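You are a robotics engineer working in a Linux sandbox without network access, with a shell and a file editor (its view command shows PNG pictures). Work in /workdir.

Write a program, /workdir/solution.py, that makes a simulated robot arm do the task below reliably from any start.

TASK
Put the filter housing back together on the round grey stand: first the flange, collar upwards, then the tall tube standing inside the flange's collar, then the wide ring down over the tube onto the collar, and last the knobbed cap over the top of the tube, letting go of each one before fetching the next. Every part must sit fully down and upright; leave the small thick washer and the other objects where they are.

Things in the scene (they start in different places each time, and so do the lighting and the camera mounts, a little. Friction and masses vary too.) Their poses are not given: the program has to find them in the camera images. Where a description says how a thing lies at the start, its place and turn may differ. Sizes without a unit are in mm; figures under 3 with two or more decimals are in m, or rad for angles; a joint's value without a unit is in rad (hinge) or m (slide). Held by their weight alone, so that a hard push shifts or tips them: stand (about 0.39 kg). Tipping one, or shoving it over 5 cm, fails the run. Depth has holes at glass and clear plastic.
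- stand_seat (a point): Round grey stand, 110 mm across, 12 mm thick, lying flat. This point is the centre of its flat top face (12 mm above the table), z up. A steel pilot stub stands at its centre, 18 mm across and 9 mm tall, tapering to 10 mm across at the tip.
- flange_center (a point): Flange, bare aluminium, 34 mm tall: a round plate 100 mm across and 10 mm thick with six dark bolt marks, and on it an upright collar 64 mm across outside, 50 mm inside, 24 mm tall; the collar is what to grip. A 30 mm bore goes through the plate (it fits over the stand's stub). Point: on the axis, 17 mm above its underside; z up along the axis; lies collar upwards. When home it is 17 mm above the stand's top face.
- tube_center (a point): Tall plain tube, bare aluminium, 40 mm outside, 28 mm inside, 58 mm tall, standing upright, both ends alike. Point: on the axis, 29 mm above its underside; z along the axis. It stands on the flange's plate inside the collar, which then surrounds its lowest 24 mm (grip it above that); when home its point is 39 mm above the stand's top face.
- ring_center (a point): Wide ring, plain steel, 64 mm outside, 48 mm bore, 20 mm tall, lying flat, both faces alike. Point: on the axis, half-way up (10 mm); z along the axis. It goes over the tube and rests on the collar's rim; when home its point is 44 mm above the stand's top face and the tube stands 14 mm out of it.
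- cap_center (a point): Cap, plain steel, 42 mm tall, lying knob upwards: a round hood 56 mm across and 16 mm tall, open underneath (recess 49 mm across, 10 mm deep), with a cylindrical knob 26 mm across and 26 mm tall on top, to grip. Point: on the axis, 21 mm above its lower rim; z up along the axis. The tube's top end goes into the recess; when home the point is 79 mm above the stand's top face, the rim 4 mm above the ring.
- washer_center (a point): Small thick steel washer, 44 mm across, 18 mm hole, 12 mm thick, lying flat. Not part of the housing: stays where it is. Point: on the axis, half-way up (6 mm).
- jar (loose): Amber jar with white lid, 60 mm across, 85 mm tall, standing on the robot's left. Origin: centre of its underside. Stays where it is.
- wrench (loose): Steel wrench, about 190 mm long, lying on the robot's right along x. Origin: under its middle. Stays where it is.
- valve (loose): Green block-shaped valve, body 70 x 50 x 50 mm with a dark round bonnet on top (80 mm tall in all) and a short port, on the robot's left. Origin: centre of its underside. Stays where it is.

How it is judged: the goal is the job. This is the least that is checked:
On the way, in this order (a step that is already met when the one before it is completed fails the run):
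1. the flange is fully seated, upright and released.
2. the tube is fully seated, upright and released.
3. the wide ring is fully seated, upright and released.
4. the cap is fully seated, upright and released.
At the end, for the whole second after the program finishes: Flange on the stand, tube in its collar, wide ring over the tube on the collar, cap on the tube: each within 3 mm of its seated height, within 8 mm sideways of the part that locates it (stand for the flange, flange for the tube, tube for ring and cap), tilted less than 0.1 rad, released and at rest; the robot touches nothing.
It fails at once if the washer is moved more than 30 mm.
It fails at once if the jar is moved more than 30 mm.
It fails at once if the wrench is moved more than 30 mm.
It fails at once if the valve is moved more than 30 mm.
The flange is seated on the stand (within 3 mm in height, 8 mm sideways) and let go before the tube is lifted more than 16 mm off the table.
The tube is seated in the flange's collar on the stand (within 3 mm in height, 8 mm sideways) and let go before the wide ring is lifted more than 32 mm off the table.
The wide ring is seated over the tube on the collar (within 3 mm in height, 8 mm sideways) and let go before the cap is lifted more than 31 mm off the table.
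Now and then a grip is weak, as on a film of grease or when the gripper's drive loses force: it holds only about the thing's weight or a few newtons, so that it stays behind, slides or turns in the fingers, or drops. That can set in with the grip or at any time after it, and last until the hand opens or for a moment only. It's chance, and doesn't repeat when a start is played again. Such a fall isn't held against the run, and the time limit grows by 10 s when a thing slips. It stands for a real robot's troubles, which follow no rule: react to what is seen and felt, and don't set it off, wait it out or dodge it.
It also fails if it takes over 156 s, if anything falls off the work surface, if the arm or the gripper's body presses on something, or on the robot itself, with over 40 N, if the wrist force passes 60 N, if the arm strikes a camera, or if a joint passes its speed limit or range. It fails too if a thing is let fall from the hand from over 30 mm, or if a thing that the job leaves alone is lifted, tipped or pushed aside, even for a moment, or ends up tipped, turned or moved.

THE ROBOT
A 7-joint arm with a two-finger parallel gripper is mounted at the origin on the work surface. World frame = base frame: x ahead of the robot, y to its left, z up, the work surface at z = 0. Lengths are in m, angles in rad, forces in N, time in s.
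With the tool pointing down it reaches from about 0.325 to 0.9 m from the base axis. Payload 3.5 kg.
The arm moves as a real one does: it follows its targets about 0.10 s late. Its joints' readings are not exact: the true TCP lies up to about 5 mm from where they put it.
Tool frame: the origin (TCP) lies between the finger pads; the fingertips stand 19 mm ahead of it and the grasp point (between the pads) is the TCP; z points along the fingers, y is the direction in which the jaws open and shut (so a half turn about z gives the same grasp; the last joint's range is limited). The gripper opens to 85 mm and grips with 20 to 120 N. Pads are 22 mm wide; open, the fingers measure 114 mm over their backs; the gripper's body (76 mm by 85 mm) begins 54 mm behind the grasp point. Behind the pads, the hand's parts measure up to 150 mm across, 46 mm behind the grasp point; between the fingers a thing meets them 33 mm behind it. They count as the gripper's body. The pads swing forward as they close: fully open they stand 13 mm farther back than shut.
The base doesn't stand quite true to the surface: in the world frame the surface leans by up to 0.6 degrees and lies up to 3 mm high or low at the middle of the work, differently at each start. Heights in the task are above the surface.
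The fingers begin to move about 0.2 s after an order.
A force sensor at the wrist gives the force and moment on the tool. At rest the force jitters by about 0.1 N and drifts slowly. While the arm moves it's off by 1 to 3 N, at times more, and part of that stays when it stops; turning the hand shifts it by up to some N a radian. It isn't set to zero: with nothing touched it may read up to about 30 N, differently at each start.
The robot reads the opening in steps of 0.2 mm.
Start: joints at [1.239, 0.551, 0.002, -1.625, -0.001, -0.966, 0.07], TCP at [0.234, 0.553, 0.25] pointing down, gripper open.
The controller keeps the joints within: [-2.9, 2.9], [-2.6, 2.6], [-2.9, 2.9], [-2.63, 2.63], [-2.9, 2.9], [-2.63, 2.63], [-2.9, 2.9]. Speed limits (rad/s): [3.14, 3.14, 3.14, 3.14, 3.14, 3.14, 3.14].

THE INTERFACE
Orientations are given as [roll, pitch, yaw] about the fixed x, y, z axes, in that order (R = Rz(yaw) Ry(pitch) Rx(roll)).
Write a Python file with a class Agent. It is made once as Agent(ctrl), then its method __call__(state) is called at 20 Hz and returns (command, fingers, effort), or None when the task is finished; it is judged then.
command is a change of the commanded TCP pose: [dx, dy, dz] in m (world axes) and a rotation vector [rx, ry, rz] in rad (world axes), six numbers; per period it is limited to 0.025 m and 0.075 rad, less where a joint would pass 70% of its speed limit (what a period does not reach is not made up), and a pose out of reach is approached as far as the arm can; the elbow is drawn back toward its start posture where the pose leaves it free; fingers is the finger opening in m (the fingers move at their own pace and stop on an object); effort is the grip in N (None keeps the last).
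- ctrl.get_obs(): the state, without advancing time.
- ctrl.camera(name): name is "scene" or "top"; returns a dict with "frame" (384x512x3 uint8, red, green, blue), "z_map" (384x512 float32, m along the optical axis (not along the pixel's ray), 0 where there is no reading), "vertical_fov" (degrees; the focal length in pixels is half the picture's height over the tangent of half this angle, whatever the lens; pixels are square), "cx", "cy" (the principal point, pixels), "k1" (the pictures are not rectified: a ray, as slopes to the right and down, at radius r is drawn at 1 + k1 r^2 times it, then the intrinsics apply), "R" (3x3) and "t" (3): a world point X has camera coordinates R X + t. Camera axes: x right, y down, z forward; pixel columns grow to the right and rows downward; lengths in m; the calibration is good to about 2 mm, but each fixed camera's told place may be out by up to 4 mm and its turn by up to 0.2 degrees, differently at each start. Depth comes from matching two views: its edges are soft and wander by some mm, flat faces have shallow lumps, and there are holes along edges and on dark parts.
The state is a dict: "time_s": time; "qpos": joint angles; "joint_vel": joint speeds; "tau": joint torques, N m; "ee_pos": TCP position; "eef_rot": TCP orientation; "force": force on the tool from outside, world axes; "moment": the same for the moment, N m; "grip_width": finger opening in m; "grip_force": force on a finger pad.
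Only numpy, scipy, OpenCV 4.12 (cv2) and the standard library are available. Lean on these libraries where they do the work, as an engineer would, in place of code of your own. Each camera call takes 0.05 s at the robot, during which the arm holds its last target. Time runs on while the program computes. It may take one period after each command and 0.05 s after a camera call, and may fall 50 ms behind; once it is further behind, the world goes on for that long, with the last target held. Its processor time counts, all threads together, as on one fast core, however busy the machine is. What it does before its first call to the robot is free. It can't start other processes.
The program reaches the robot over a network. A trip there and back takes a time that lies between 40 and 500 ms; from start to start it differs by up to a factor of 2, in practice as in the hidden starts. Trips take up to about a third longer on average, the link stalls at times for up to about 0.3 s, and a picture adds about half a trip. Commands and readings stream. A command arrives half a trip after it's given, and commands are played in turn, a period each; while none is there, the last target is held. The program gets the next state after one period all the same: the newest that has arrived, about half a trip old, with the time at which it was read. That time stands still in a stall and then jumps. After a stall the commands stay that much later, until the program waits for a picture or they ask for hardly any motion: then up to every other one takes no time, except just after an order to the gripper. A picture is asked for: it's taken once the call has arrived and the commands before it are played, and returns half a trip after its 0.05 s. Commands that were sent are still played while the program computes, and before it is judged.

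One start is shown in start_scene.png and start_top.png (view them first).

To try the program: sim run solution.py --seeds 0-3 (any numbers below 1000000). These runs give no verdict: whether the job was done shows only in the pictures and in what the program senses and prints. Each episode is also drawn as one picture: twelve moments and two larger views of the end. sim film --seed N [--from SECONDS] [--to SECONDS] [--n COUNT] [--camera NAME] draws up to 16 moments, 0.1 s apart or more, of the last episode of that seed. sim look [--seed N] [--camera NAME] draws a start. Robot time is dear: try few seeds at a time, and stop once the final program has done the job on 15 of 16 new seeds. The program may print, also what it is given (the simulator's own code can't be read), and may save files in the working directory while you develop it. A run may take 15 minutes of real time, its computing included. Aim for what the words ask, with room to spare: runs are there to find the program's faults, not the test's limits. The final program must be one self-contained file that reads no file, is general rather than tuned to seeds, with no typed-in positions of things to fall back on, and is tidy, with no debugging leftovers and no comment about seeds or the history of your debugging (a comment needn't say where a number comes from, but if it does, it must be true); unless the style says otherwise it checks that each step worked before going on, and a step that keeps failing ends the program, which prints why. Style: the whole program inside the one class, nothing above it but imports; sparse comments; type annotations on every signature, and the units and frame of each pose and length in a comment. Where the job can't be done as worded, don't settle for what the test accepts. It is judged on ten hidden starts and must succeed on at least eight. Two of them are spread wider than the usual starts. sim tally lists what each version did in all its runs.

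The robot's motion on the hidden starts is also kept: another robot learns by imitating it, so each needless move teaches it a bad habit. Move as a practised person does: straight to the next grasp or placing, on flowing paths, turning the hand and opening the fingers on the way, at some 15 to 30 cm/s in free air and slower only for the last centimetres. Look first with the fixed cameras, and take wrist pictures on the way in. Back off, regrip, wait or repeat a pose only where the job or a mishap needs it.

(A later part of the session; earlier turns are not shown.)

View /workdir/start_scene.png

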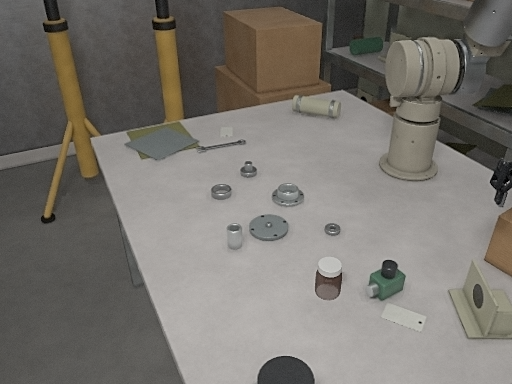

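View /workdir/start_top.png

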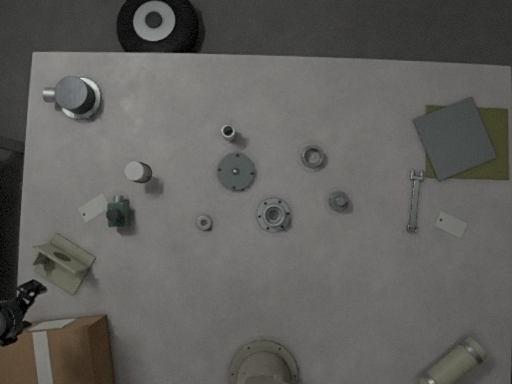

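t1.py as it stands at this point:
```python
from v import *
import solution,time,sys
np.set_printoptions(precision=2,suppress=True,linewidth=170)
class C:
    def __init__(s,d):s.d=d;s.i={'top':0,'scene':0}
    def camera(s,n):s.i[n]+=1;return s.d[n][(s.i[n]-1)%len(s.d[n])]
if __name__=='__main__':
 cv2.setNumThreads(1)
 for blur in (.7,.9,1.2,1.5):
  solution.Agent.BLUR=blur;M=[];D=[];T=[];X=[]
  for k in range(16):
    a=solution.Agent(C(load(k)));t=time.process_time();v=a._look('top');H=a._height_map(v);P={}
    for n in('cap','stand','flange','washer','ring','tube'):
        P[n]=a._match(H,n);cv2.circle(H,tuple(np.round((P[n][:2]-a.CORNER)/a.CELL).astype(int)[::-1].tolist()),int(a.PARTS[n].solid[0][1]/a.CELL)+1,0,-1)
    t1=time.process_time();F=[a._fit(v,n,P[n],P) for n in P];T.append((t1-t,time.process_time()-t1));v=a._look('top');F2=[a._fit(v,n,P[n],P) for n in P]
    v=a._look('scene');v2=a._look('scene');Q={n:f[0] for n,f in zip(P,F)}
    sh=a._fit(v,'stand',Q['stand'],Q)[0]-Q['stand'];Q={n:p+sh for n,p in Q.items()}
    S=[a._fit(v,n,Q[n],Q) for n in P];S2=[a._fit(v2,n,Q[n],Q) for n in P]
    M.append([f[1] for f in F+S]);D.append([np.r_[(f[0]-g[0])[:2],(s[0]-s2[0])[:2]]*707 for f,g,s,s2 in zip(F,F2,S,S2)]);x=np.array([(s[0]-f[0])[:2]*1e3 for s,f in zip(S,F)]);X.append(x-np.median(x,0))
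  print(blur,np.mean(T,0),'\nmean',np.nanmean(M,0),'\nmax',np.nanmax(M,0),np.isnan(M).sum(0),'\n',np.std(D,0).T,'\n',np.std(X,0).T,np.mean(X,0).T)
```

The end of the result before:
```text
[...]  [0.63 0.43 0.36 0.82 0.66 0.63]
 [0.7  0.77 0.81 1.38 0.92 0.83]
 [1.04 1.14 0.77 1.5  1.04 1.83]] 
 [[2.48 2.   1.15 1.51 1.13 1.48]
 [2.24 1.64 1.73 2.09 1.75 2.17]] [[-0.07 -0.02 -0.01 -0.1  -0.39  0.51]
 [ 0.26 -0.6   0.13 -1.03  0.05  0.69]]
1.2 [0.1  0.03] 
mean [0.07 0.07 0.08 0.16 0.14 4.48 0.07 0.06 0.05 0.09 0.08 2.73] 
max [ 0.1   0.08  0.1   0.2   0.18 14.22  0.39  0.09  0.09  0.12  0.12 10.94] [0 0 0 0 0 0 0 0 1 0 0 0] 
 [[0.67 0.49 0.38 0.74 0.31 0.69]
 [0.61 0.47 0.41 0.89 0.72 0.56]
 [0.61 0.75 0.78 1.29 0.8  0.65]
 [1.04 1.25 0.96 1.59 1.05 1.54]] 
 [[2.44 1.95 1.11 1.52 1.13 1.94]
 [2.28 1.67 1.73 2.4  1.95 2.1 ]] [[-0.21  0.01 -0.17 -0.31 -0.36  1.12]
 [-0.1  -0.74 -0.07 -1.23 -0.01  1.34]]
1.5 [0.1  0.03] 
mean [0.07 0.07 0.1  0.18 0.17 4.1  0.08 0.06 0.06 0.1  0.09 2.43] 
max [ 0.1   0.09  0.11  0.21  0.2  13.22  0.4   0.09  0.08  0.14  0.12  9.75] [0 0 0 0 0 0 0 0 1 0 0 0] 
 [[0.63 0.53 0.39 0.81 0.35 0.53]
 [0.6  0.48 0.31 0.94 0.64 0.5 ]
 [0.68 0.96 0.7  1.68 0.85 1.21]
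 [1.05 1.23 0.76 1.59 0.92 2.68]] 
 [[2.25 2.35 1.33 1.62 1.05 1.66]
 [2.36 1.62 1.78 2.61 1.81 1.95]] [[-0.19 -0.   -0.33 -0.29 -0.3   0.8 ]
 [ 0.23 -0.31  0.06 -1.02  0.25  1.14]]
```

```bash
cd /workdir; cat > t2.py <<'E'
from t1 import *
for k in range(4):
    a=solution.Agent(C(load(k)));v=a._look('top');H=a._height_map(v);P={};H0=H.copy()
    for n in('cap','stand','flange','washer','ring','tube'):
        P[n]=a._match(H,n);cv2.circle(H,tuple(np.round((P[n][:2]-a.CORNER)/a.CELL).astype(int)[::-1].tolist()),int(a.PARTS[n].solid[0][1]/a.CELL)+1,0,-1)
    print({n:p[:2] for n,p in P.items()})
cv2.imwrite('a.png',cv2.resize(cv2.applyColorMap(np.clip((H0[::-1,::-1]+.01)/.13*255,0,255).astype('u1'),cv2.COLORMAP_TURBO),None,fx=4,fy=4,interpolation=0))
E
python3 t2.py
```

View /workdir/a.png

```text
{'cap': array([ 0.64, -0.18]), 'stand': array([ 0.48, -0.2 ]), 'flange': array([0.51, 0.22]), 'washer': array([ 0.64, -0.01]), 'ring': array([0.56, 0.05]), 'tube': array([0.67, 0.13])}
{'cap': array([0.66, 0.1 ]), 'stand': array([0.42, 0.24]), 'flange': array([0.56, 0.31]), 'washer': array([0.44, 0.02]), 'ring': array([ 0.55, -0.24]), 'tube': array([ 0.76, -0.61])}
{'cap': array([0.37, 0.29]), 'stand': array([ 0.45, -0.04]), 'flange': array([ 0.63, -0.08]), 'washer': array([ 0.59, -0.21]), 'ring': array([0.57, 0.14]), 'tube': array([ 0.76, -0.48])}
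{'cap': array([0.5 , 0.09]), 'stand': array([ 0.59, -0.1 ]), 'flange': array([0.58, 0.18]), 'washer': array([0.51, 0.28]), 'ring': array([ 0.68, -0.19]), 'tube': array([ 0.74, -0.47])}
```

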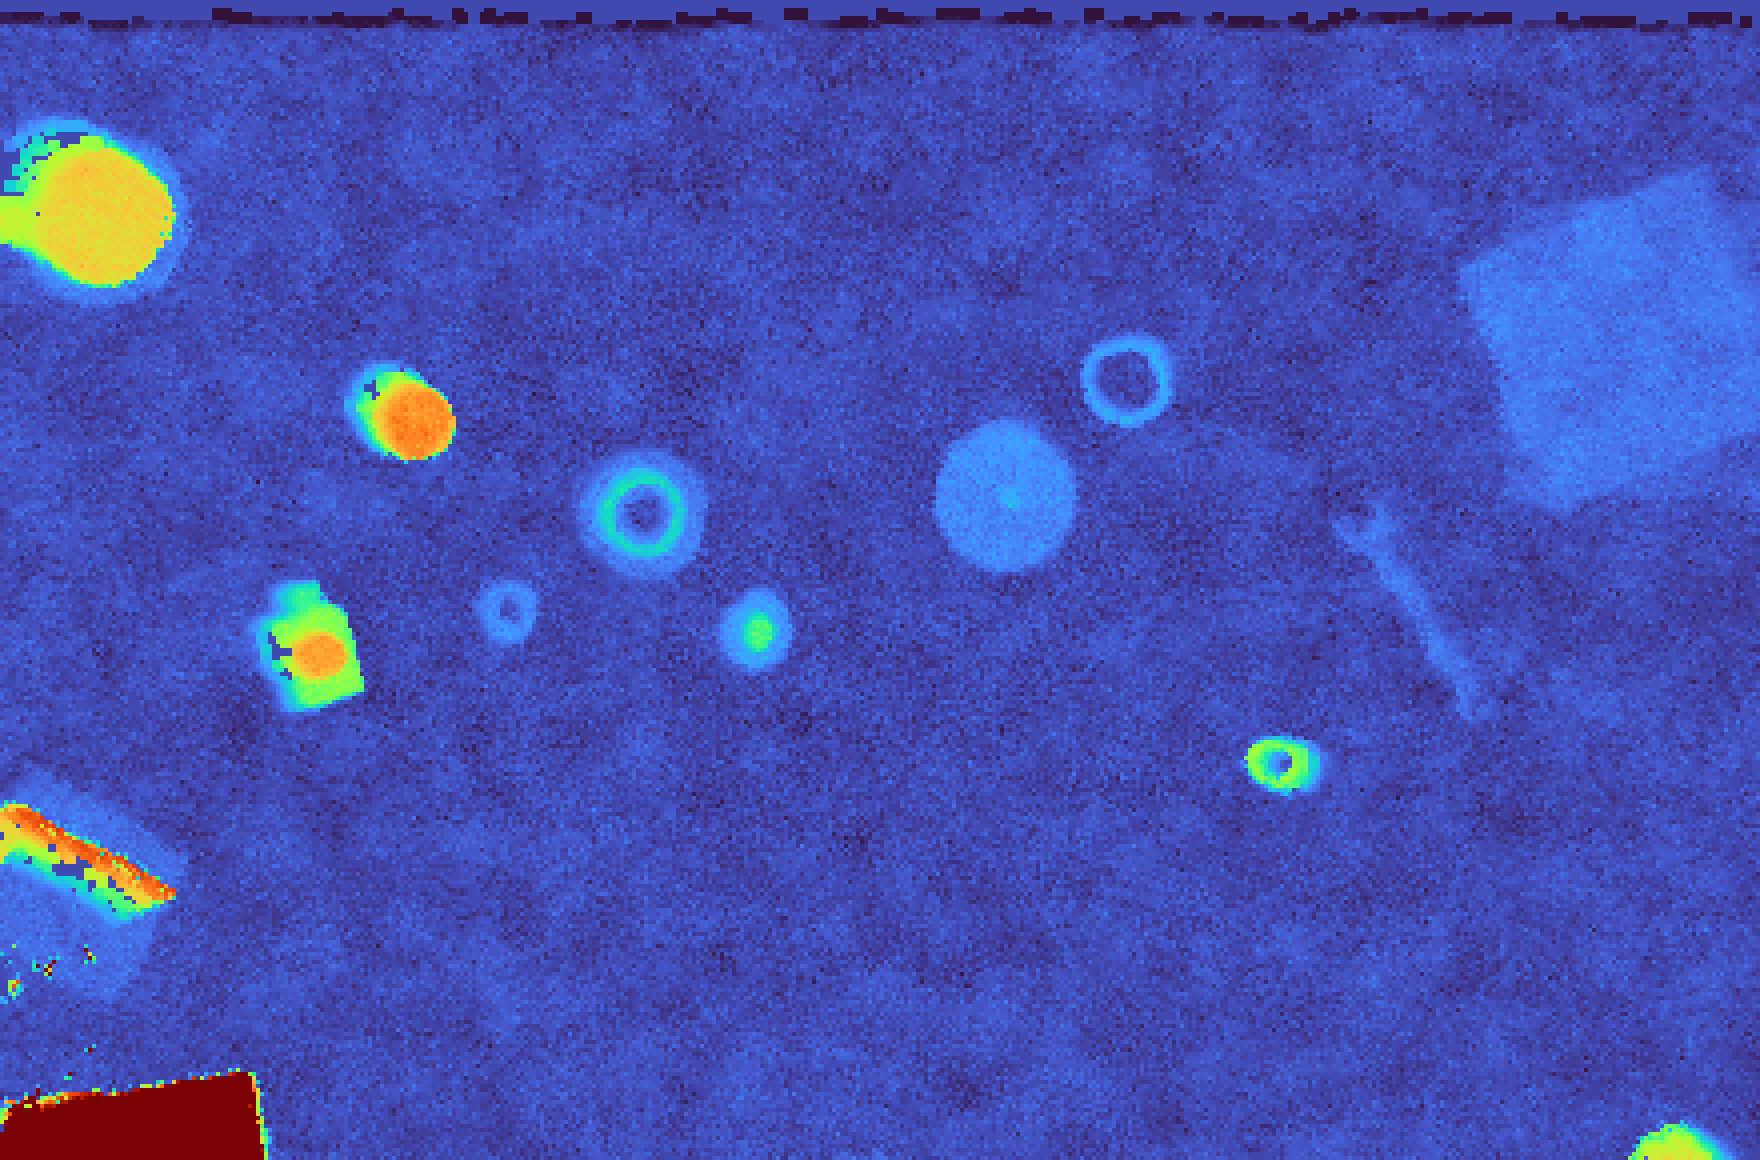

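```bash
cd /workdir; cat > solution.py <<'E'
from collections import deque
from typing import Any, Callable, Generator, NamedTuple

import cv2
import numpy as np
from scipy import ndimage, optimize
from scipy.spatial.transform import Rotation


class Agent:
    """Builds the filter housing on its stand: flange, tube, ring, cap.

    Lengths are in m, angles in rad, forces in N. Unless a comment says otherwise, positions are in
    the table frame: the world frame as the top camera sees it, levelled so that the table is z = 0.
    A hand pose is [x, y, z, yaw, pitch] of the TCP; pitch turns the hand about its jaw axis.
    A part pose is [x, y, z, rx, ry]: the centre of its underside and a horizontal rotation vector.
    """

    class Part(NamedTuple):
        solid: tuple  # stacked rings (inner radius, outer radius, bottom, top), m, part frame
        width: float = 0.0  # diameter that is gripped, m
        opening: float = 0.0  # finger opening on the way in, m
        tips: float = 0.0  # fingertips above the part's underside, m
        seat: float = 0.0  # underside above the table when home, m
        rim: float = 0.0  # underside above the table where a misaligned part is stopped, m
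        guide: str = ""  # the part that locates it

    class View(NamedTuple):
        rotation: np.ndarray  # table frame to camera axes
        eye: np.ndarray  # camera position, m, table frame
        lens: np.ndarray  # camera matrix, pixels
        k1: float
        depth: np.ndarray  # m along the optical axis, 0 where there is no reading

    class Mishap(Exception):
        """A step went wrong in a way that a fresh look and another try may put right."""

    class Stuck(Exception):
        """The job cannot go on."""

    Steps = Generator[np.ndarray, None, Any]  # yields one commanded hand pose per period

    PARTS = {
        "stand": Part(((0, 0.055, 0, 0.012), (0, 0.007, 0.012, 0.021))),
        "flange": Part(((0.015, 0.050, 0, 0.010), (0.025, 0.032, 0.010, 0.034)),
                       0.064, 0.085, 0.017, 0.012, 0.021, "stand"),
        "tube": Part(((0.014, 0.020, 0, 0.058),), 0.040, 0.068, 0.033, 0.022, 0.046, "flange"),
        "ring": Part(((0.024, 0.032, 0, 0.020),), 0.064, 0.085, 0.006, 0.046, 0.080, "tube"),
        "cap": Part(((0, 0.028, 0, 0.016), (0, 0.013, 0.016, 0.042)),
                    0.026, 0.054, 0.023, 0.070, 0.080, "tube"),
    }
    ORDER = ("flange", "tube", "ring", "cap")
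    DT = 0.05  # s
    GRIP = 22.0  # N; light, so that a part gives way in the fingers before the wrist is overloaded
    STIFFNESS = 9000.0  # N/m, of the arm pressing down
    LEVER = 0.165  # m from the wrist sensor to the TCP, along the fingers
    MARGIN = 0.028  # m of air under the hand and its load on the way
    CELL = 0.003  # height map cell, m
    CORNER = np.array([0.10, -0.66])  # xy of the height map's first cell, m, table frame
    CELLS = (290, 440)
    MIDDLE = np.array([0.5, 0.0, 0.0])  # the table is levelled about this point, m, world frame
    GOOD_FIT = 0.35

    def __init__(self, ctrl: Any) -> None:
        self.ctrl = ctrl
        self.state: dict = {}
        self.levels: dict[str, tuple[np.ndarray, np.ndarray]] = {}
        self.parts: dict[str, np.ndarray] = {}  # part poses
        self.clutter = np.zeros(self.CELLS, np.float32)  # height map of all other things, m
        self.scene_shift = np.zeros(5)  # the stand's pose in the scene camera less that in the top one
        self.bias = np.zeros(2)  # where the TCP is seen less where it is commanded, xy, m
        self.bias_cov = np.eye(2) * 0.003 ** 2
        self.placing: tuple[np.ndarray, np.ndarray] | None = None
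        self.hand = np.zeros(5)  # commanded hand pose
        self.last_step = np.zeros(5)
        self.yaw = 0.0  # of the hand over the stand
        self.fingers = 0.085  # commanded opening, m
        self.held = ""
        self.seated = 0
        self.wrenches: deque = deque(maxlen=6)  # latest force (N) and moment (N m), world axes
        self.unloaded = np.zeros(6)
        self.steps = self._job()

    def __call__(self, state: dict) -> tuple[np.ndarray, float, float] | None:
        if state["time_s"] != self.state.get("time_s"):
            self.wrenches.append(np.r_[state["force"], state["moment"]])
        self.state = state
        pose = next(self.steps, None)
        if pose is None:
            return None
        shift = self.levels["top"][0] @ (pose[:3] - self.hand[:3])
        turn = (self._attitude(pose) * self._attitude(self.hand).inv()).as_rotvec()
        self.hand, self.last_step = pose.copy(), pose - self.hand
        return np.r_[shift, turn], self.fingers, self.GRIP

    # ---- the job ----

    def _job(self) -> Steps:
        try:
            self._first_look()
            self.hand = np.r_[self._tcp(), self.state["eef_rot"][2], 0]
            self._choose_yaw()
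            failures = dict.fromkeys(range(5), 0)
            while True:
                try:
                    while self.seated < len(self.ORDER):
                        yield from self._mount(self.ORDER[self.seated])
                    yield from self._finish()
                    return
                except self.Mishap as mishap:
                    print(f"{self.state['time_s']:.1f} s: {mishap}")
                    failures[self.seated] += 1
                    if failures[self.seated] > 5:
                        raise self.Stuck(f"this step keeps failing: {mishap}") from mishap
                    yield from self._recover()
        except self.Stuck as reason:
            print(f"stopped: {reason}")

    def _mount(self, name: str) -> Steps:
        part = self.PARTS[name]
        yaw = self._grasp_yaw(name)
        grasp = self.parts[name][:3] + [*-self.bias, self._grip_height(part)]
        yield from self._reach(name, np.r_[grasp, yaw, 0])
        yield from self._grip(name, self._check_last_part)
        hang = self._tcp()[2] - self.parts[name][2]  # TCP above the part's underside, m
        # The jaws centre the part between them; along the pads it stays where it stood.
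        carry = np.outer(self._heading(self.yaw), self._heading(yaw))
        gap = self.parts[name][:2] - self.hand[:2]
        target = self.parts[part.guide][:2] - self.bias - carry @ (gap - self.bias)
        yield from self._insert(name, target, hang)
        self.placing = (np.eye(2) - carry, self.hand[:2] + carry @ gap)
        self.parts[name] = np.r_[self.placing[0] @ self.bias + self.placing[1], part.seat, 0, 0]
        self.seated += 1
        yield from self._release()

    def _reach(self, name: str, grasp: np.ndarray) -> Steps:
        """Brings the open hand to a hand pose around a part."""
        part = self.PARTS[name]
        path = self._route(grasp, 0.057, 0.019)
        if (yield from self._follow(path, lambda: np.sqrt(0.03 ** 2 + 0.5 * abs(self.hand[2] - grasp[2])),
                                    8.0, part.opening)):
            raise self.Mishap(f"the fingers met something on the way down to the {name}")

    def _grip(self, name: str, meanwhile: Callable[[], None]) -> Steps:
        part = self.PARTS[name]
        self.fingers = part.width - 0.016
        yield self.hand
        meanwhile()
        for _ in range(30):
            yield self.hand
            if self.state["grip_force"] > 0.6 * self.GRIP or self.state["grip_width"] < part.width - 0.008:
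                break
        yield self.hand
        if abs(self.state["grip_width"] - part.width) > 0.005:
            raise self.Mishap(f"the fingers did not close on the {name}")
        self.hand[2] = self._tcp()[2] - self._load()[2] / self.STIFFNESS
        self.held = name

    def _insert(self, name: str, target: np.ndarray, hang: float) -> Steps:
        """Carries the part to TCP position target (xy, m) and down; hang: TCP above its underside, m."""
        part = self.PARTS[name]
        rim, seat = part.rim + hang, part.seat + hang  # TCP heights, m

        def pace() -> float:
            # Feedback is late, so the command may run only a little past a height where contact can come.
            felt = self._tcp()[2]
            gate, creep = (rim, 0.012) if felt > rim - 0.003 else (seat, 0.008)
            room = self.hand[2] - (min(felt, gate + 0.001) - 0.004)
            return min(np.sqrt(creep ** 2 + 0.3 * max(self.hand[2] - gate - 0.002, 0)), max(room, 0) / self.DT)

        goal = np.r_[target, seat - 0.004, self.yaw, 0]
        path = self._route(goal, part.solid[0][1], hang)
        for nudge in (0.004, 0.0035, 0.003, 0.003, 0.0):
            touched = yield from self._follow(path, pace, 5.0)
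            touched = touched or (yield from self._dwell(8, 5.0))
            felt = self._tcp()[2]
            if not touched or felt < max(seat + 0.003, rim - 0.008):
                return
            if felt > rim + 0.004 or not nudge:
                break
            yield from self._dwell(5)
            contact = self._contact_point(hang)
            print(f"{self.state['time_s']:.1f} s: the {name} met the {part.guide}'s rim; moving it over")
            # A tube catches on its outer edge; the other parts catch on their bore.
            goal[:2] += (-nudge if name == "tube" else nudge) * contact / np.linalg.norm(contact)
            clear = max(felt, rim) + 0.002
            yield from self._follow(self._smooth([self.hand, np.r_[self.hand[:2], clear, goal[3:]],
                                                  np.r_[goal[:2], clear, goal[3:]]], 0.03, 5))
            path = self._smooth([self.hand, goal], 0.08, 5)
        yield from self._set_down(name, hang, 0.0)
        raise self.Mishap(f"the {name} would not go home, so it was set down")

    def _set_down(self, name: str, hang: float, pitch: float) -> Steps:
        part = self.PARTS[name]
        spot = self._free_spot()
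        goal = np.r_[spot - self.bias, hang - 0.004, self.hand[3], pitch]
        path = self._route(goal, part.solid[0][1], hang + 0.015)
        yield from self._follow(path, lambda: np.sqrt(0.012 ** 2 + 0.3 * max(self.hand[2] - hang - 0.015, 0)), 5.0)
        self.parts[name] = np.r_[spot, 0, 0, 0]
        yield from self._release()

    def _release(self) -> Steps:
        width = self.state["grip_width"]
        self.fingers, self.held = min(width + 0.018, 0.085), ""
        eased = self.hand.copy()
        eased[2] = max(eased[2], self._tcp()[2] - 0.0003)
        for _ in range(30):
            yield eased
            if self.state["grip_width"] > min(width + 0.002, 0.084):
                return
        raise self.Stuck("the fingers do not open")

    def _finish(self) -> Steps:
        yield from self._follow(self._smooth([self.hand, self.hand + [0, 0, 0.07, 0, 0]], 0.18))
        self._check_last_part()
        print("the housing is assembled")

    def _recover(self) -> Steps:
        yield from self._brake()
        self.held = ""
        self.fingers = 0.085
        yield from self._dwell(10)
        self.ctrl.camera("scene")
        yield from self._follow(self._route(np.array([0.3, 0.45, 0.22, self.hand[3], 0]), 0.057, 0.019))
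        yield from self._dwell(4)
        self._look("top", 2), self._look("scene", 2)
        raise self.Stuck("no recovery yet")

    # ---- feeling ----

    def _tcp(self) -> np.ndarray:
        """The TCP as the joints report it, m, table frame."""
        turn, origin = self.levels["top"]
        # Most of the height by which the camera sees the table off z = 0 is the camera's own error.
        return (self.state["ee_pos"] - origin * [1, 1, 0.35]) @ turn + self.MIDDLE

    def _load(self) -> np.ndarray:
        """Force (N) and moment (N m) of a contact, world axes."""
        return self.wrenches[-1] - self.unloaded

    def _contact_point(self, hang: float) -> np.ndarray:
        """Where the held part touches, xy from the TCP, m; its underside is hang (m) below the TCP."""
        fx, fy, fz, mx, my, _ = self._load()
        lever = self.LEVER + hang
        return np.array([-my - lever * fx, mx - lever * fy]) / max(fz, 1.0)

    def _check_hold(self) -> None:
        if self.held and self.state["grip_width"] < self.PARTS[self.held].width - 0.006:
            raise self.Mishap(f"the {self.held} slipped out of the fingers")

    # ---- moving ----

    @staticmethod
    def _attitude(pose: np.ndarray) -> Rotation:
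        """The tool's orientation at a hand pose, world axes."""
        return Rotation.from_euler("xyz", [np.pi, pose[4], pose[3]])

    @staticmethod
    def _heading(yaw: float) -> np.ndarray:
        return np.array([np.cos(yaw), np.sin(yaw)])

    @staticmethod
    def _grip_height(part: Part) -> float:
        """TCP above the part's underside, m. The pads swing on links, so they draw back as they open."""
        swing = 0.0575 - np.sqrt(0.0575 ** 2 - (part.width / 2 - 0.0055) ** 2)
        return part.tips + 0.019 - swing

    def _follow(self, path: np.ndarray, pace: Callable[[], float] | None = None, touch: float = np.inf,
                fingers: float | None = None) -> Steps:
        """Plays a path of hand poses and says whether its last descent ended on a push of touch (N).

        pace limits that descent's speed, m/s; fingers is an opening (m) to take on the way.
        """
        over_goal = np.argmax(np.linalg.norm(path[:, :2] - path[-1, :2], axis=1) < 0.005)
        index, at = np.arange(len(path)), 0.0
        while at < index[-1]:
            self._check_hold()
            rate = 1.0
            if fingers is not None and (at >= over_goal / 3 or fingers > self.fingers and at > 5):
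                self.fingers = fingers
            if at < over_goal:
                self.unloaded = np.median(self.wrenches, 0)
            elif self._load()[2] > touch:
                return True
            drop = self.hand[2] - np.interp(at + 1, index, path[:, 2])
            if pace and at >= over_goal - 2 and drop > 0:
                rate = min(1.0, min(pace() * self.DT, abs(self.last_step[2]) + 0.001) / drop)
            at += rate
            yield np.array([np.interp(at, index, column) for column in path.T])
        return False

    def _dwell(self, periods: int, touch: float = np.inf) -> Steps:
        """Holds still, and says whether a push of touch (N) cut that short."""
        for _ in range(periods):
            self._check_hold()
            if self._load()[2] > touch:
                return True
            yield self.hand
        return False

    def _brake(self) -> Steps:
        while np.abs(self.last_step).max() > 0.001:
            yield self.hand + 0.65 * self.last_step

    def _smooth(self, corners: list | np.ndarray, speed: float | np.ndarray, window: int = 11) -> np.ndarray:
        """One hand pose per period through corners, rounded off; speed in m/s, for all legs or each."""
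        corners = np.array(corners)
        legs = np.diff(corners, axis=0)
        times = np.maximum(np.linalg.norm(legs[:, :3], axis=1) / speed, np.abs(legs[:, 3:] / [1.1, 0.6]).max(1))
        times = np.r_[0, np.cumsum(times + 1e-6)]
        ticks = np.arange(-window, times[-1] / self.DT + window) * self.DT
        weights = np.hanning(window + 2) / np.hanning(window + 2).sum()
        path = np.array([np.convolve(np.interp(ticks, times, column), weights, "valid") for column in corners.T]).T
        return np.vstack([path[1:-1], corners[-1]]) if len(path) > 2 else corners

    def _route(self, goal: np.ndarray, radius: float, hang: float) -> np.ndarray:
        """An arch to a hand pose that clears all things by a load of this radius, hang below the TCP (m)."""
        start = self.hand
        span = np.linalg.norm(goal[:2] - start[:2])
        share = np.linspace(0, 1, int(span / 0.015) + 3)
        line = start + np.outer(share, goal - start)
        bow = 4 * share * (1 - share)
        reach = np.linalg.norm(line[:, :2], axis=1)
        too_near = np.max((min(0.36, reach[0], reach[-1]) - reach)[1:-1] / bow[1:-1], initial=0)
        line[:, :2] *= (1 + too_near * bow / reach)[:, None]

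        things = self._obstacles(self.held)
        apart = np.linalg.norm(things[None, :, :2] - line[:, None, :2].astype(np.float32), axis=2)
        fingers = max(self.fingers, self.state["grip_width"]) / 2 + 0.015
        layers = ((radius, hang), (fingers, 0.019), (0.075, -0.030))  # radius and depth below the TCP, m
        need = np.max([((apart < wide + 0.012) * things[:, 2]).max(1) + deep for wide, deep in layers], 0)
        need += self.MARGIN
        need[[0, -1]] = np.maximum(need[[0, -1]], [start[2], goal[2]])
        # A taut string over the heights needed, with a slight arch.
        hull, i = need.copy(), 0
        while i < len(need) - 1:
            j = i + 1 + np.argmax((need[i + 1:] - need[i]) / np.arange(1, len(need) - i))
            hull[i:j + 1] = np.linspace(need[i], need[j], j - i + 1)
            i = j
        line[:, 2] = np.maximum(hull, hull[0] + share * (hull[-1] - hull[0]) + bow * min(0.02, 0.1 * span))
        cruise = min(0.28, 0.14 + 0.7 * span)
        return self._smooth([start, *line, goal], np.r_[0.17, np.full(len(line) - 1, cruise), 0.14])

    # ---- planning ----

    def _obstacles(self, *leave_out: str) -> np.ndarray:
        """Points on top of everything on the table but the parts named, m."""
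        cells = np.argwhere(self.clutter > 0.004)
        points = [np.c_[self.CORNER + cells * self.CELL, self.clutter[tuple(cells.T)]]]
        around = np.linspace(0, 2 * np.pi, 48, endpoint=False)
        for name, pose in self.parts.items():
            if name not in leave_out:
                for _, outer, bottom, top in self.PARTS[name].solid:
                    for z in (bottom, top):
                        edge = np.c_[outer * np.cos(around), outer * np.sin(around), np.full(48, z)]
                        points.append(pose[:3] + edge @ self._axes(pose).T)
        return np.vstack(points).astype(np.float32)

    def _crowding(self, things: np.ndarray, tcp: np.ndarray, opening: float, yaws: np.ndarray) -> np.ndarray:
        """Cost, for each yaw, of things (points, m) near the hand with its TCP at tcp and this opening (m)."""
        near = things[np.linalg.norm(things[:, :2] - tcp[:2], axis=1) < 0.11] - tcp
        along = np.abs(near[:, :2] @ self._heading(yaws))
        across = np.abs(near[:, :2] @ self._heading(yaws + np.pi / 2))
        room = np.full(len(yaws), 0.016)
        # Pads, finger links, knuckles, body: half sizes along the pads and the jaws, underside above the TCP, m.
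        boxes = ((0.012, opening / 2 + 0.015, -0.015), (0.018, opening / 2 + 0.022, 0.010),
                 (0.020, opening / 4 + 0.054, 0.032), (0.038, 0.043, 0.054))
        for half_along, half_across, under in boxes:
            high = near[:, 2] > under - 0.006
            a, b = along[high] - half_along, across[high] - half_across
            gaps = np.hypot(np.maximum(a, 0), np.maximum(b, 0)) + np.minimum(np.maximum(a, b), 0)
            room = np.minimum(room, gaps.min(0, initial=1))
        return ((0.016 - room) / 0.006) ** 2

    def _yaw_costs(self, name: str, yaws: np.ndarray) -> np.ndarray:
        """Cost of gripping a part where it stands, for each yaw."""
        part, pose = self.PARTS[name], self.parts[name]
        gone = self.ORDER[self.seated:self.ORDER.index(name) + 1]
        things = self._obstacles(*gone)
        cost = self._crowding(things, pose[:3] + [0, 0, self._grip_height(part)], part.opening, yaws)
        return cost + 100 * (np.abs(yaws - np.arctan2(pose[1], pose[0])) > 2.5)

    def _choose_yaw(self) -> None:
        """One yaw for all placings, as near as can be to that of the grasps, so that errors cancel."""
        yaws = np.radians(np.arange(-110, 111, 5.0))
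        stand = self.parts["stand"]
        tcp = stand[:3] + [0, 0, self.PARTS["flange"].seat + self._grip_height(self.PARTS["flange"])]
        cost = self._crowding(self._obstacles("stand", "flange"), tcp, 0.085, yaws) + 0.05 * (yaws - 0.3) ** 2
        cost += 100 * (np.abs(yaws - np.arctan2(stand[1], stand[0])) > 2.5)
        for name in self.ORDER:
            cost += (self._yaw_costs(name, yaws) + (yaws[:, None] - yaws) ** 2).min(1)
        self.yaw = yaws[cost.argmin()]

    def _grasp_yaw(self, name: str) -> float:
        yaws = self.yaw + np.radians(np.arange(-120, 121, 5.0))
        return yaws[(self._yaw_costs(name, yaws) + (yaws - self.yaw) ** 2).argmin()]

    def _free_spot(self) -> np.ndarray:
        """Open table near the hand, xy, m."""
        free = np.ones(self.CELLS, np.uint8)
        cells = np.round((self._obstacles(self.held)[:, :2] - self.CORNER) / self.CELL).astype(int)
        free[tuple(np.clip(cells, 0, np.array(self.CELLS) - 1).T)] = 0
        room = cv2.distanceTransform(free, cv2.DIST_L2, 5).ravel() * self.CELL
        spots = self.CORNER + np.indices(self.CELLS).reshape(2, -1).T * self.CELL
        cost = np.linalg.norm(spots - self.hand[:2], axis=1) + 10 * np.maximum(0.085 - room, 0)
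        cost += 10 * np.maximum(np.abs(np.linalg.norm(spots, axis=1) - 0.56) - 0.12, 0)
        return spots[cost.argmin()]

    # ---- seeing ----

    def _first_look(self) -> None:
        view = self._look("top", 2)
        points = self._cloud(view, 1)
        heights = self._height_map(points)
        for name in ("cap", "flange", "stand", "ring", "tube"):
            fits = []
            for guess in self._matches(heights, name):
                fits.append(self._fit(view, name, guess))
                if fits[-1][1] < 0.2:
                    break
            pose, misfit = min(fits, key=lambda fit: np.nan_to_num(fit[1], nan=np.inf))
            if not misfit < self.GOOD_FIT:
                raise self.Stuck(f"the {name} is not to be seen")
            self.parts[name] = pose
            self._erase(heights, view, name)
        self.clutter = cv2.medianBlur(heights, 3)
        stand, misfit = self._fit(self._look("scene"), "stand", self.parts["stand"])
        self.scene_shift = stand - self.parts["stand"]

    def _check_last_part(self) -> None:
        """Looks whether the part put on last is home, and learns from its place how the arm is off."""
        if self.placing is None:
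            return
        name = self.ORDER[self.seated - 1]
        (gain, offset), self.placing = self.placing, None
        for camera in ("top", "scene"):
            view = self._look(camera)
            pose, misfit = self._fit(view, name, self.parts[name])
            print("check", name, camera, misfit, (pose - self.parts[name])[:2] * 1000, self._fit(view, name, pose, (0, 1, 2, 3, 4))[0] - pose)
            if not np.isnan(misfit):
                break
        else:
            return
        if misfit > self.GOOD_FIT:
            raise self.Mishap(f"the {name} is not home")
        noise = np.eye(2) * (0.0012 if camera == "top" else 0.002) ** 2
        trust = self.bias_cov @ gain.T @ np.linalg.inv(gain @ self.bias_cov @ gain.T + noise)
        self.bias = self.bias + trust @ (pose[:2] - offset - gain @ self.bias)
        self.bias_cov = (np.eye(2) - trust @ gain) @ self.bias_cov
        self.parts[name] = pose

    def _look(self, name: str, frames: int = 1) -> View:
        shots = [self.ctrl.camera(name) for _ in range(frames)]
        cam = shots[0]
        depths = np.array([shot["z_map"] for shot in shots])
        depth = depths.sum(0) / np.maximum((depths > 0).sum(0), 1)
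        focal = depth.shape[0] / 2 / np.tan(np.radians(cam["vertical_fov"]) / 2)
        lens = np.array([[focal, 0, cam["cx"]], [0, focal, cam["cy"]], [0, 0, 1]])
        view = self.View(cam["R"], -cam["R"].T @ cam["t"], lens, cam["k1"], depth)
        if name not in self.levels:
            self.levels[name] = self._level(self._cloud(view, 4))
        turn, origin = self.levels[name]
        eye = (view.eye - origin) @ turn + self.MIDDLE - (name == "scene") * self.scene_shift[:3]
        return view._replace(rotation=view.rotation @ turn, eye=eye)

    def _level(self, points: np.ndarray) -> tuple[np.ndarray, np.ndarray]:
        """The table's tilt and its point at MIDDLE, from points in m; all in the world frame."""
        near = points - self.MIDDLE
        near = near[(np.abs(near) < [0.28, 0.45, 0.02]).all(1)]
        basis = np.c_[near[:, :2], np.ones(len(near))]
        flat = np.ones(len(near), bool)
        for band in (0.008, 0.005, 0.005, 0.005):
            plane = np.linalg.lstsq(basis[flat], near[flat, 2], rcond=None)[0]
            flat = np.abs(near[:, 2] - basis @ plane) < band
        return Rotation.from_rotvec([plane[1], -plane[0], 0]).as_matrix(), self.MIDDLE + [0, 0, plane[2]]

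    @staticmethod
    def _rays(view: View, rows: np.ndarray, columns: np.ndarray) -> np.ndarray:
        """Ray of each pixel of a grid, in m per m of depth, in the view's frame."""
        pixels = np.stack(np.meshgrid(columns, rows), -1).astype(np.float32)
        slopes = cv2.undistortPoints(pixels.reshape(-1, 1, 2), view.lens, np.array([view.k1, 0, 0, 0]))
        return np.dstack([slopes.reshape(pixels.shape), np.ones(pixels.shape[:2])]) @ view.rotation

    def _cloud(self, view: View, stride: int) -> np.ndarray:
        """Measured points, m, in the view's frame."""
        rows, columns = (np.arange(0, n, stride) for n in view.depth.shape)
        depth = view.depth[::stride, ::stride]
        return (view.eye + self._rays(view, rows, columns) * depth[..., None])[depth > 0]

    def _height_map(self, points: np.ndarray) -> np.ndarray:
        """Height above the table, m, of the highest of the points (m) in each cell, the arm left out."""
        cells = np.round((points[:, :2] - self.CORNER) / self.CELL).astype(int)
        keep = (cells >= 0).all(1) & (cells < self.CELLS).all(1) & (points[:, 2] < 0.2)
        heights = np.full(self.CELLS, -1, np.float32)
        np.maximum.at(heights, tuple(cells[keep].T), points[keep, 2].astype(np.float32))
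        seen = (heights > -0.02).astype(np.float32)
        filled = cv2.blur(heights * seen, (3, 3)) / np.maximum(cv2.blur(seen, (3, 3)), 0.01)
        return np.where(seen > 0, heights, filled)

    def _erase(self, heights: np.ndarray, view: View, name: str) -> None:
        """Takes an upright part out of a height map, with the smear that it casts away from the camera."""
        foot = self.parts[name][:2]
        for _, outer, _, top in self.PARTS[name].solid:
            head = foot + (foot - view.eye[:2]) * (top + self.parts[name][2]) / view.eye[2]
            ends = np.round((np.array([foot, head]) - self.CORNER) / self.CELL).astype(int)[:, ::-1].tolist()
            cv2.line(heights, *ends, 0, int(2 * (outer + 0.008) / self.CELL))

    def _matches(self, heights: np.ndarray, name: str) -> Generator[np.ndarray, None, None]:
        """Part poses within reach at which the upright part matches a height map, best first."""
        solid = self.PARTS[name].solid
        half = int(solid[0][1] / self.CELL) + 4
        radius = np.hypot(*(np.mgrid[-3 * half - 1:3 * half + 2, -3 * half - 1:3 * half + 2] * self.CELL / 3))
        fine = np.max([top * ((radius >= inner - 0.001) & (radius < outer + 0.001))
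                       for inner, outer, _, top in solid], 0)
        model = cv2.GaussianBlur(fine, (0, 0), 2.5)[1::3, 1::3].astype(np.float32)
        mask = (radius[1::3, 1::3] < solid[0][1] + 0.008).astype(np.float32)
        misfit = cv2.matchTemplate(heights, model, cv2.TM_SQDIFF, mask=mask)
        misfit /= cv2.matchTemplate(heights * heights, mask, cv2.TM_CCORR) + (model * model * mask).sum()
        places = self.CORNER + (np.dstack(np.indices(misfit.shape)) + half) * self.CELL
        misfit[np.abs(np.linalg.norm(places, axis=2) - 0.6) > 0.32] = np.inf
        for _ in range(6):
            place = places[np.unravel_index(misfit.argmin(), misfit.shape)]
            yield np.r_[place, 0, 0, 0]
            misfit[np.linalg.norm(places - place, axis=2) < 0.025] = np.inf

    @staticmethod
    def _axes(pose: np.ndarray) -> np.ndarray:
        """Rotation from the part frame to the table frame, for a part pose."""
        return cv2.Rodrigues(np.array([pose[3], pose[4], 0.0]))[0]

    def _render(self, eye: np.ndarray, rays: np.ndarray, name: str, pose: np.ndarray) -> np.ndarray:
        """Height above the table, m, at which each ray meets a part at a part pose; 0 for a miss."""
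        axes = self._axes(pose)
        origin = ((eye - pose[:3]) @ axes).astype(np.float32)
        dx, dy, dz = np.moveaxis(rays @ axes.astype(np.float32), -1, 0)
        speed2 = dx * dx + dy * dy + 1e-12
        nearest = -(origin[0] * dx + origin[1] * dy) / speed2
        miss2 = (origin[0] * dy - origin[1] * dx) ** 2 / speed2
        height = np.zeros_like(dx)
        for inner, outer, bottom, top in self.PARTS[name].solid:
            wall, bore = (np.sqrt(np.maximum(r * r - miss2, 0) / speed2) for r in (outer, inner))
            low, high = ((z - origin[2]) / (dz + 1e-12) for z in (bottom, top))
            enter = np.maximum(nearest - wall, np.minimum(low, high))
            enter = np.where(np.abs(enter - nearest) < bore, nearest + bore, enter)
            hit = enter < np.minimum(nearest + wall, np.maximum(low, high))
            height = np.maximum(height, hit * (float(eye[2]) + enter * rays[..., 2]))
        return height

    def _fit(self, view: View, name: str, pose: np.ndarray,
             free: tuple[int, ...] = (0, 1)) -> tuple[np.ndarray, float]:
        """Refines the free entries of a part pose against the depth picture, the other parts given.

        Also returns the misfit, as a share of what it would be without the part; nan if it is hidden.
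        """
        solid = self.PARTS[name].solid
        tall = solid[-1][3]
        centre = view.rotation @ (pose[:3] + self._axes(pose)[:, 2] * tall / 2 - view.eye)
        pixel = cv2.projectPoints(centre[None], np.zeros(3), np.zeros(3), view.lens,
                                  np.array([view.k1, 0, 0, 0]))[0].ravel().round().astype(int)
        half = int((np.hypot(solid[0][1], tall / 2) + 0.018) * view.lens[0, 0] / centre[2])
        columns, rows = (np.arange(p - half, p + half + 1) for p in pixel)
        depth = view.depth.take(rows, 0, mode="clip").take(columns, 1, mode="clip")
        rays = self._rays(view, rows, columns).astype(np.float32)
        measured = view.eye[2] + rays[..., 2] * depth
        fine = cv2.resize(rays, None, fx=2, fy=2)
        behind = np.zeros(fine.shape[:2], np.float32)
        for other, place in self.parts.items():
            if other != name and np.linalg.norm(place[:2] - pose[:2]) < 0.2:
                behind = np.maximum(behind, self._render(view.eye, fine, other, place))

        def soften(heights: np.ndarray) -> np.ndarray:
            return cv2.GaussianBlur(cv2.resize(heights, depth.shape, interpolation=cv2.INTER_AREA), (0, 0), 0.9)

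        def picture(place: np.ndarray) -> np.ndarray:
            return soften(np.maximum(behind, self._render(view.eye, fine, name, place)))

        def moved(step: np.ndarray) -> np.ndarray:
            place = pose.copy()
            place[list(free)] += step * np.array([0.001, 0.001, 0.001, 0.04, 0.04])[list(free)]
            return place

        without, start = soften(behind), picture(pose)
        shape = start - without > 0.002
        hidden = ndimage.binary_dilation((depth > 0) & (measured > start.max() + 0.025), iterations=3)
        usable = (depth > 0) & ~hidden
        if (shape & usable).sum() <= 0.75 * shape.sum():
            return pose, np.nan
        around = ndimage.binary_dilation(shape, iterations=3) & usable
        measured = measured - np.median((measured - start)[usable])

        def residual(step: np.ndarray) -> np.ndarray:
            return (picture(moved(step)) - measured)[around] * 1000

        best = optimize.least_squares(
            residual, np.zeros(len(free)), lambda step: optimize.approx_fprime(step, residual, 0.8),
            loss="soft_l1", f_scale=4, xtol=0.02, ftol=0.002, max_nfev=12, x_scale=4)
        left, total = (np.minimum(np.abs(r), 20) ** 2 for r in (best.fun, (without - measured)[around] * 1000))
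        return moved(best.x), float(left.sum() / total.sum())
E
cat > dev_tail.py <<'E'


import pickle as _pk, os as _os
np.set_printoptions(precision=3,suppress=True,linewidth=200)
_Base=Agent
class _Ctrl:
    def __init__(s,c,a):s.c=c;s.a=a
    def camera(s,n):
        p=s.c.camera(n);s.a.pics.append((n,s.a.state.get('time_s'),p));return p
    def get_obs(s):return s.c.get_obs()
class Agent(_Base):
    def __init__(s,ctrl):
        s.log=[];s.pics=[];super().__init__(_Ctrl(ctrl,s));s.id=None
    def tag(s):
        g=s.steps;n=[]
        while g is not None and hasattr(g,'gi_code'):n.append(g.gi_code.co_name.strip('_'));g=g.gi_yieldfrom
        return '.'.join(n[2:]) or '.'.join(n)
    def save(s):_pk.dump((s.log,s.pics),open('/workdir/logs/%s.pkl'%s.id,'wb'))
    def hook(s,r):return r
    def __call__(s,st):
        if s.id is None:s.id='%04d'%(abs(st['force'][0])*1e4%1e4);print('LOG',s.id)
        try:r=super().__call__(st)
        except Exception:s.save();raise
        if r is None:s.save();return None
        r=s.hook(r)
        s.log.append(dict(st,cmd=s.hand[:3].copy(),hand=s.hand.copy(),tcp=s._tcp(),w=r[1],tag=s.tag(),held=s.held,load=s._load(),parts={k:v.copy() for k,v in s.parts.items()}));return r
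    def _release(s):
        if s.held:print('%.1f release'%s.state['time_s'],s.held,'bias',s.bias*1e3,'yaw %.2f'%s.yaw)
        yield from super()._release()
    def _insert(s,name,target,hang):
        y=s.hand[3]
        yield from super()._insert(name,target,hang)
        print('   seat err %.1f'%((s._tcp()[2]-hang-s.PARTS[name].seat)*1e3),'pick yaw %.2f'%y)
E
cat > show.py <<'E'
import pickle,sys,numpy as np
np.set_printoptions(precision=1,suppress=True,linewidth=200,floatmode='fixed',sign=' ')
L=pickle.load(open('logs/%s.pkl'%sys.argv[1],'rb'))[0];a,b=float(sys.argv[2]),float(sys.argv[3]);k=int(sys.argv[4]) if len(sys.argv)>4 else 1
for i,s in enumerate(L):
    if a<=s['time_s']<=b and i%k==0:print('%.2f %-14s'%(s['time_s'],s['tag'][-14:]),s['tcp']*1e3,(s['cmd']-s['tcp'])*1e3,'F',s['force']-L[0]['force'],np.round(s['load'][3:]*1e3).astype(int),'w %.0f %.1f g %.1f'%(s['w']*1e3,s['grip_width']*1e3,s['grip_force']))
E
cat > t2.py <<'E'
from t1 import *
cv2.setNumThreads(1)
for k in range(16):
    d=load(k);a=solution.Agent(C(d));a.state=d['st'];t=time.process_time();a._first_look();t1=time.process_time();a._choose_yaw();t2=time.process_time()
    ys=[]
    for i,n in enumerate(a.ORDER):a.seated=i;y=a._grasp_yaw(n);ys.append((round(y-a.yaw,2),round(a._yaw_costs(n,np.array([y]))[0],1)))
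    a.seated=0;a.hand=np.r_[a._tcp(),1.17,0];t3=time.process_time();p=a._route(np.r_[a.parts['flange'][:2],.03,a.yaw,0],.057,.019)
    print(k,np.array([t1-t,t2-t1,time.process_time()-t3]),np.array([a.parts[n][:2] for n in('stand',)+a.ORDER]).ravel(),a.scene_shift[:2]*1e3,'%.2f'%a.yaw,np.array(ys).ravel(),len(p),p[:,2].max().round(3))
E
OMP_NUM_THREADS=1 OPENBLAS_NUM_THREADS=1 python3 t2.py
```

```text
0 [0.17 0.01 0.01] [ 0.48 -0.2   0.51  0.22  0.67  0.13  0.56  0.05  0.64 -0.18] [-4.23  4.74] 0.26 [0. 0. 0. 0. 0. 0. 0. 0.] 50 0.242
1 [0.17 0.01 0.01] [ 0.42  0.24  0.56  0.31  0.69 -0.15  0.55 -0.24  0.67  0.1 ] [ 7.1  -5.83] 0.26 [0. 0. 0. 0. 0. 0. 0. 0.] 48 0.246
2 [0.18 0.01 0.02] [ 0.45 -0.04  0.63 -0.08  0.53 -0.22  0.57  0.14  0.37  0.29] [ 0.97 -1.96] 0.26 [0. 0. 0. 0. 0. 0. 0. 0.] 71 0.252
3 [0.18 0.01 0.02] [ 0.6  -0.1   0.58  0.18  0.4  -0.3   0.68 -0.19  0.49  0.09] [-8.51  1.74] 0.26 [0. 0. 0. 0. 0. 0. 0. 0.] 56 0.247
4 [0.16 0.01 0.02] [ 0.46 -0.08  0.67  0.05  0.65  0.28  0.45  0.23  0.39 -0.25] [ 4.05 -0.79] -0.17 [0. 0. 0. 0. 0. 0. 0. 0.] 66 0.245
5 [0.15 0.01 0.01] [ 0.59 -0.29  0.43  0.26  0.43 -0.21  0.58 -0.02  0.59  0.2 ] [9.84 5.06] 0.26 [0. 0. 0. 0. 0. 0. 0. 0.] 45 0.248
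6 [0.15 0.01 0.01] [ 0.37  0.27  0.52  0.35  0.47 -0.28  0.68 -0.01  0.55 -0.01] [-1.02 -2.14] 0.26 [0. 0. 0. 0. 0. 0. 0. 0.] 45 0.245
7 [0.17 0.01 0.02] [ 0.65 -0.21  0.42  0.04  0.52  0.21  0.44 -0.26  0.71 -0.07] [-2.8   2.14] 0.26 [0. 0. 0. 0. 0. 0. 0. 0.] 58 0.249
8 [0.18 0.01 0.01] [ 0.45 -0.07  0.42  0.19  0.65  0.05  0.53  0.16  0.47 -0.32] [ 3.2 -1.7] 0.26 [0. 0. 0. 0. 0. 0. 0. 0.] 48 0.247
9 [0.18 0.01 0.02] [ 0.52 -0.22  0.5  -0.07  0.56  0.29  0.48  0.27  0.67 -0.03] [-3.41  2.01] 0.44 [0. 0. 0. 0. 0. 0. 0. 0.] 67 0.251
10 [0.18 0.01 0.03] [ 0.58  0.19  0.54 -0.26  0.41 -0.18  0.59  0.05  0.59 -0.07] [2.92 8.94] 0.26 [0. 0. 0. 0. 0. 0. 0. 0.] 80 0.237
11 [0.18 0.01 0.02] [ 0.32  0.32  0.48 -0.11  0.57 -0.18  0.37 -0.32  0.6  -0.1 ] [ 2.75 -3.75] 0.26 [0. 0. 0. 0. 0. 0. 0. 0.] 69 0.253
12 [0.15 0.01 0.02] [ 0.49  0.06  0.65  0.04  0.53 -0.09  0.6  -0.25  0.55  0.2 ] [ 2.73 -0.65] 0.26 [0. 0. 0. 0. 0. 0. 0. 0.] 66 0.255
13 [0.15 0.01 0.01] [ 0.59 -0.02  0.55  0.33  0.55 -0.18  0.43 -0.09  0.64  0.18] [-4.8   0.68] 0.00 [0. 0. 0. 0. 0. 0. 0. 0.] 47 0.246
14 [0.17 0.01 0.02] [ 0.54  0.17  0.54 -0.17  0.56 -0.02  0.67  0.24  0.63  0.11] [1.54 0.02] 0.26 [0. 0. 0. 0. 0. 0. 0. 0.] 74 0.245
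15 [0.16 0.01 0.01] [ 0.56 -0.25  0.54  0.17  0.53  0.06  0.65  0.13  0.56 -0.09] [ 2.02 -5.94] 0.52 [0. 0. 0. 0. 0. 0. 0. 0.] 54 0.253
```

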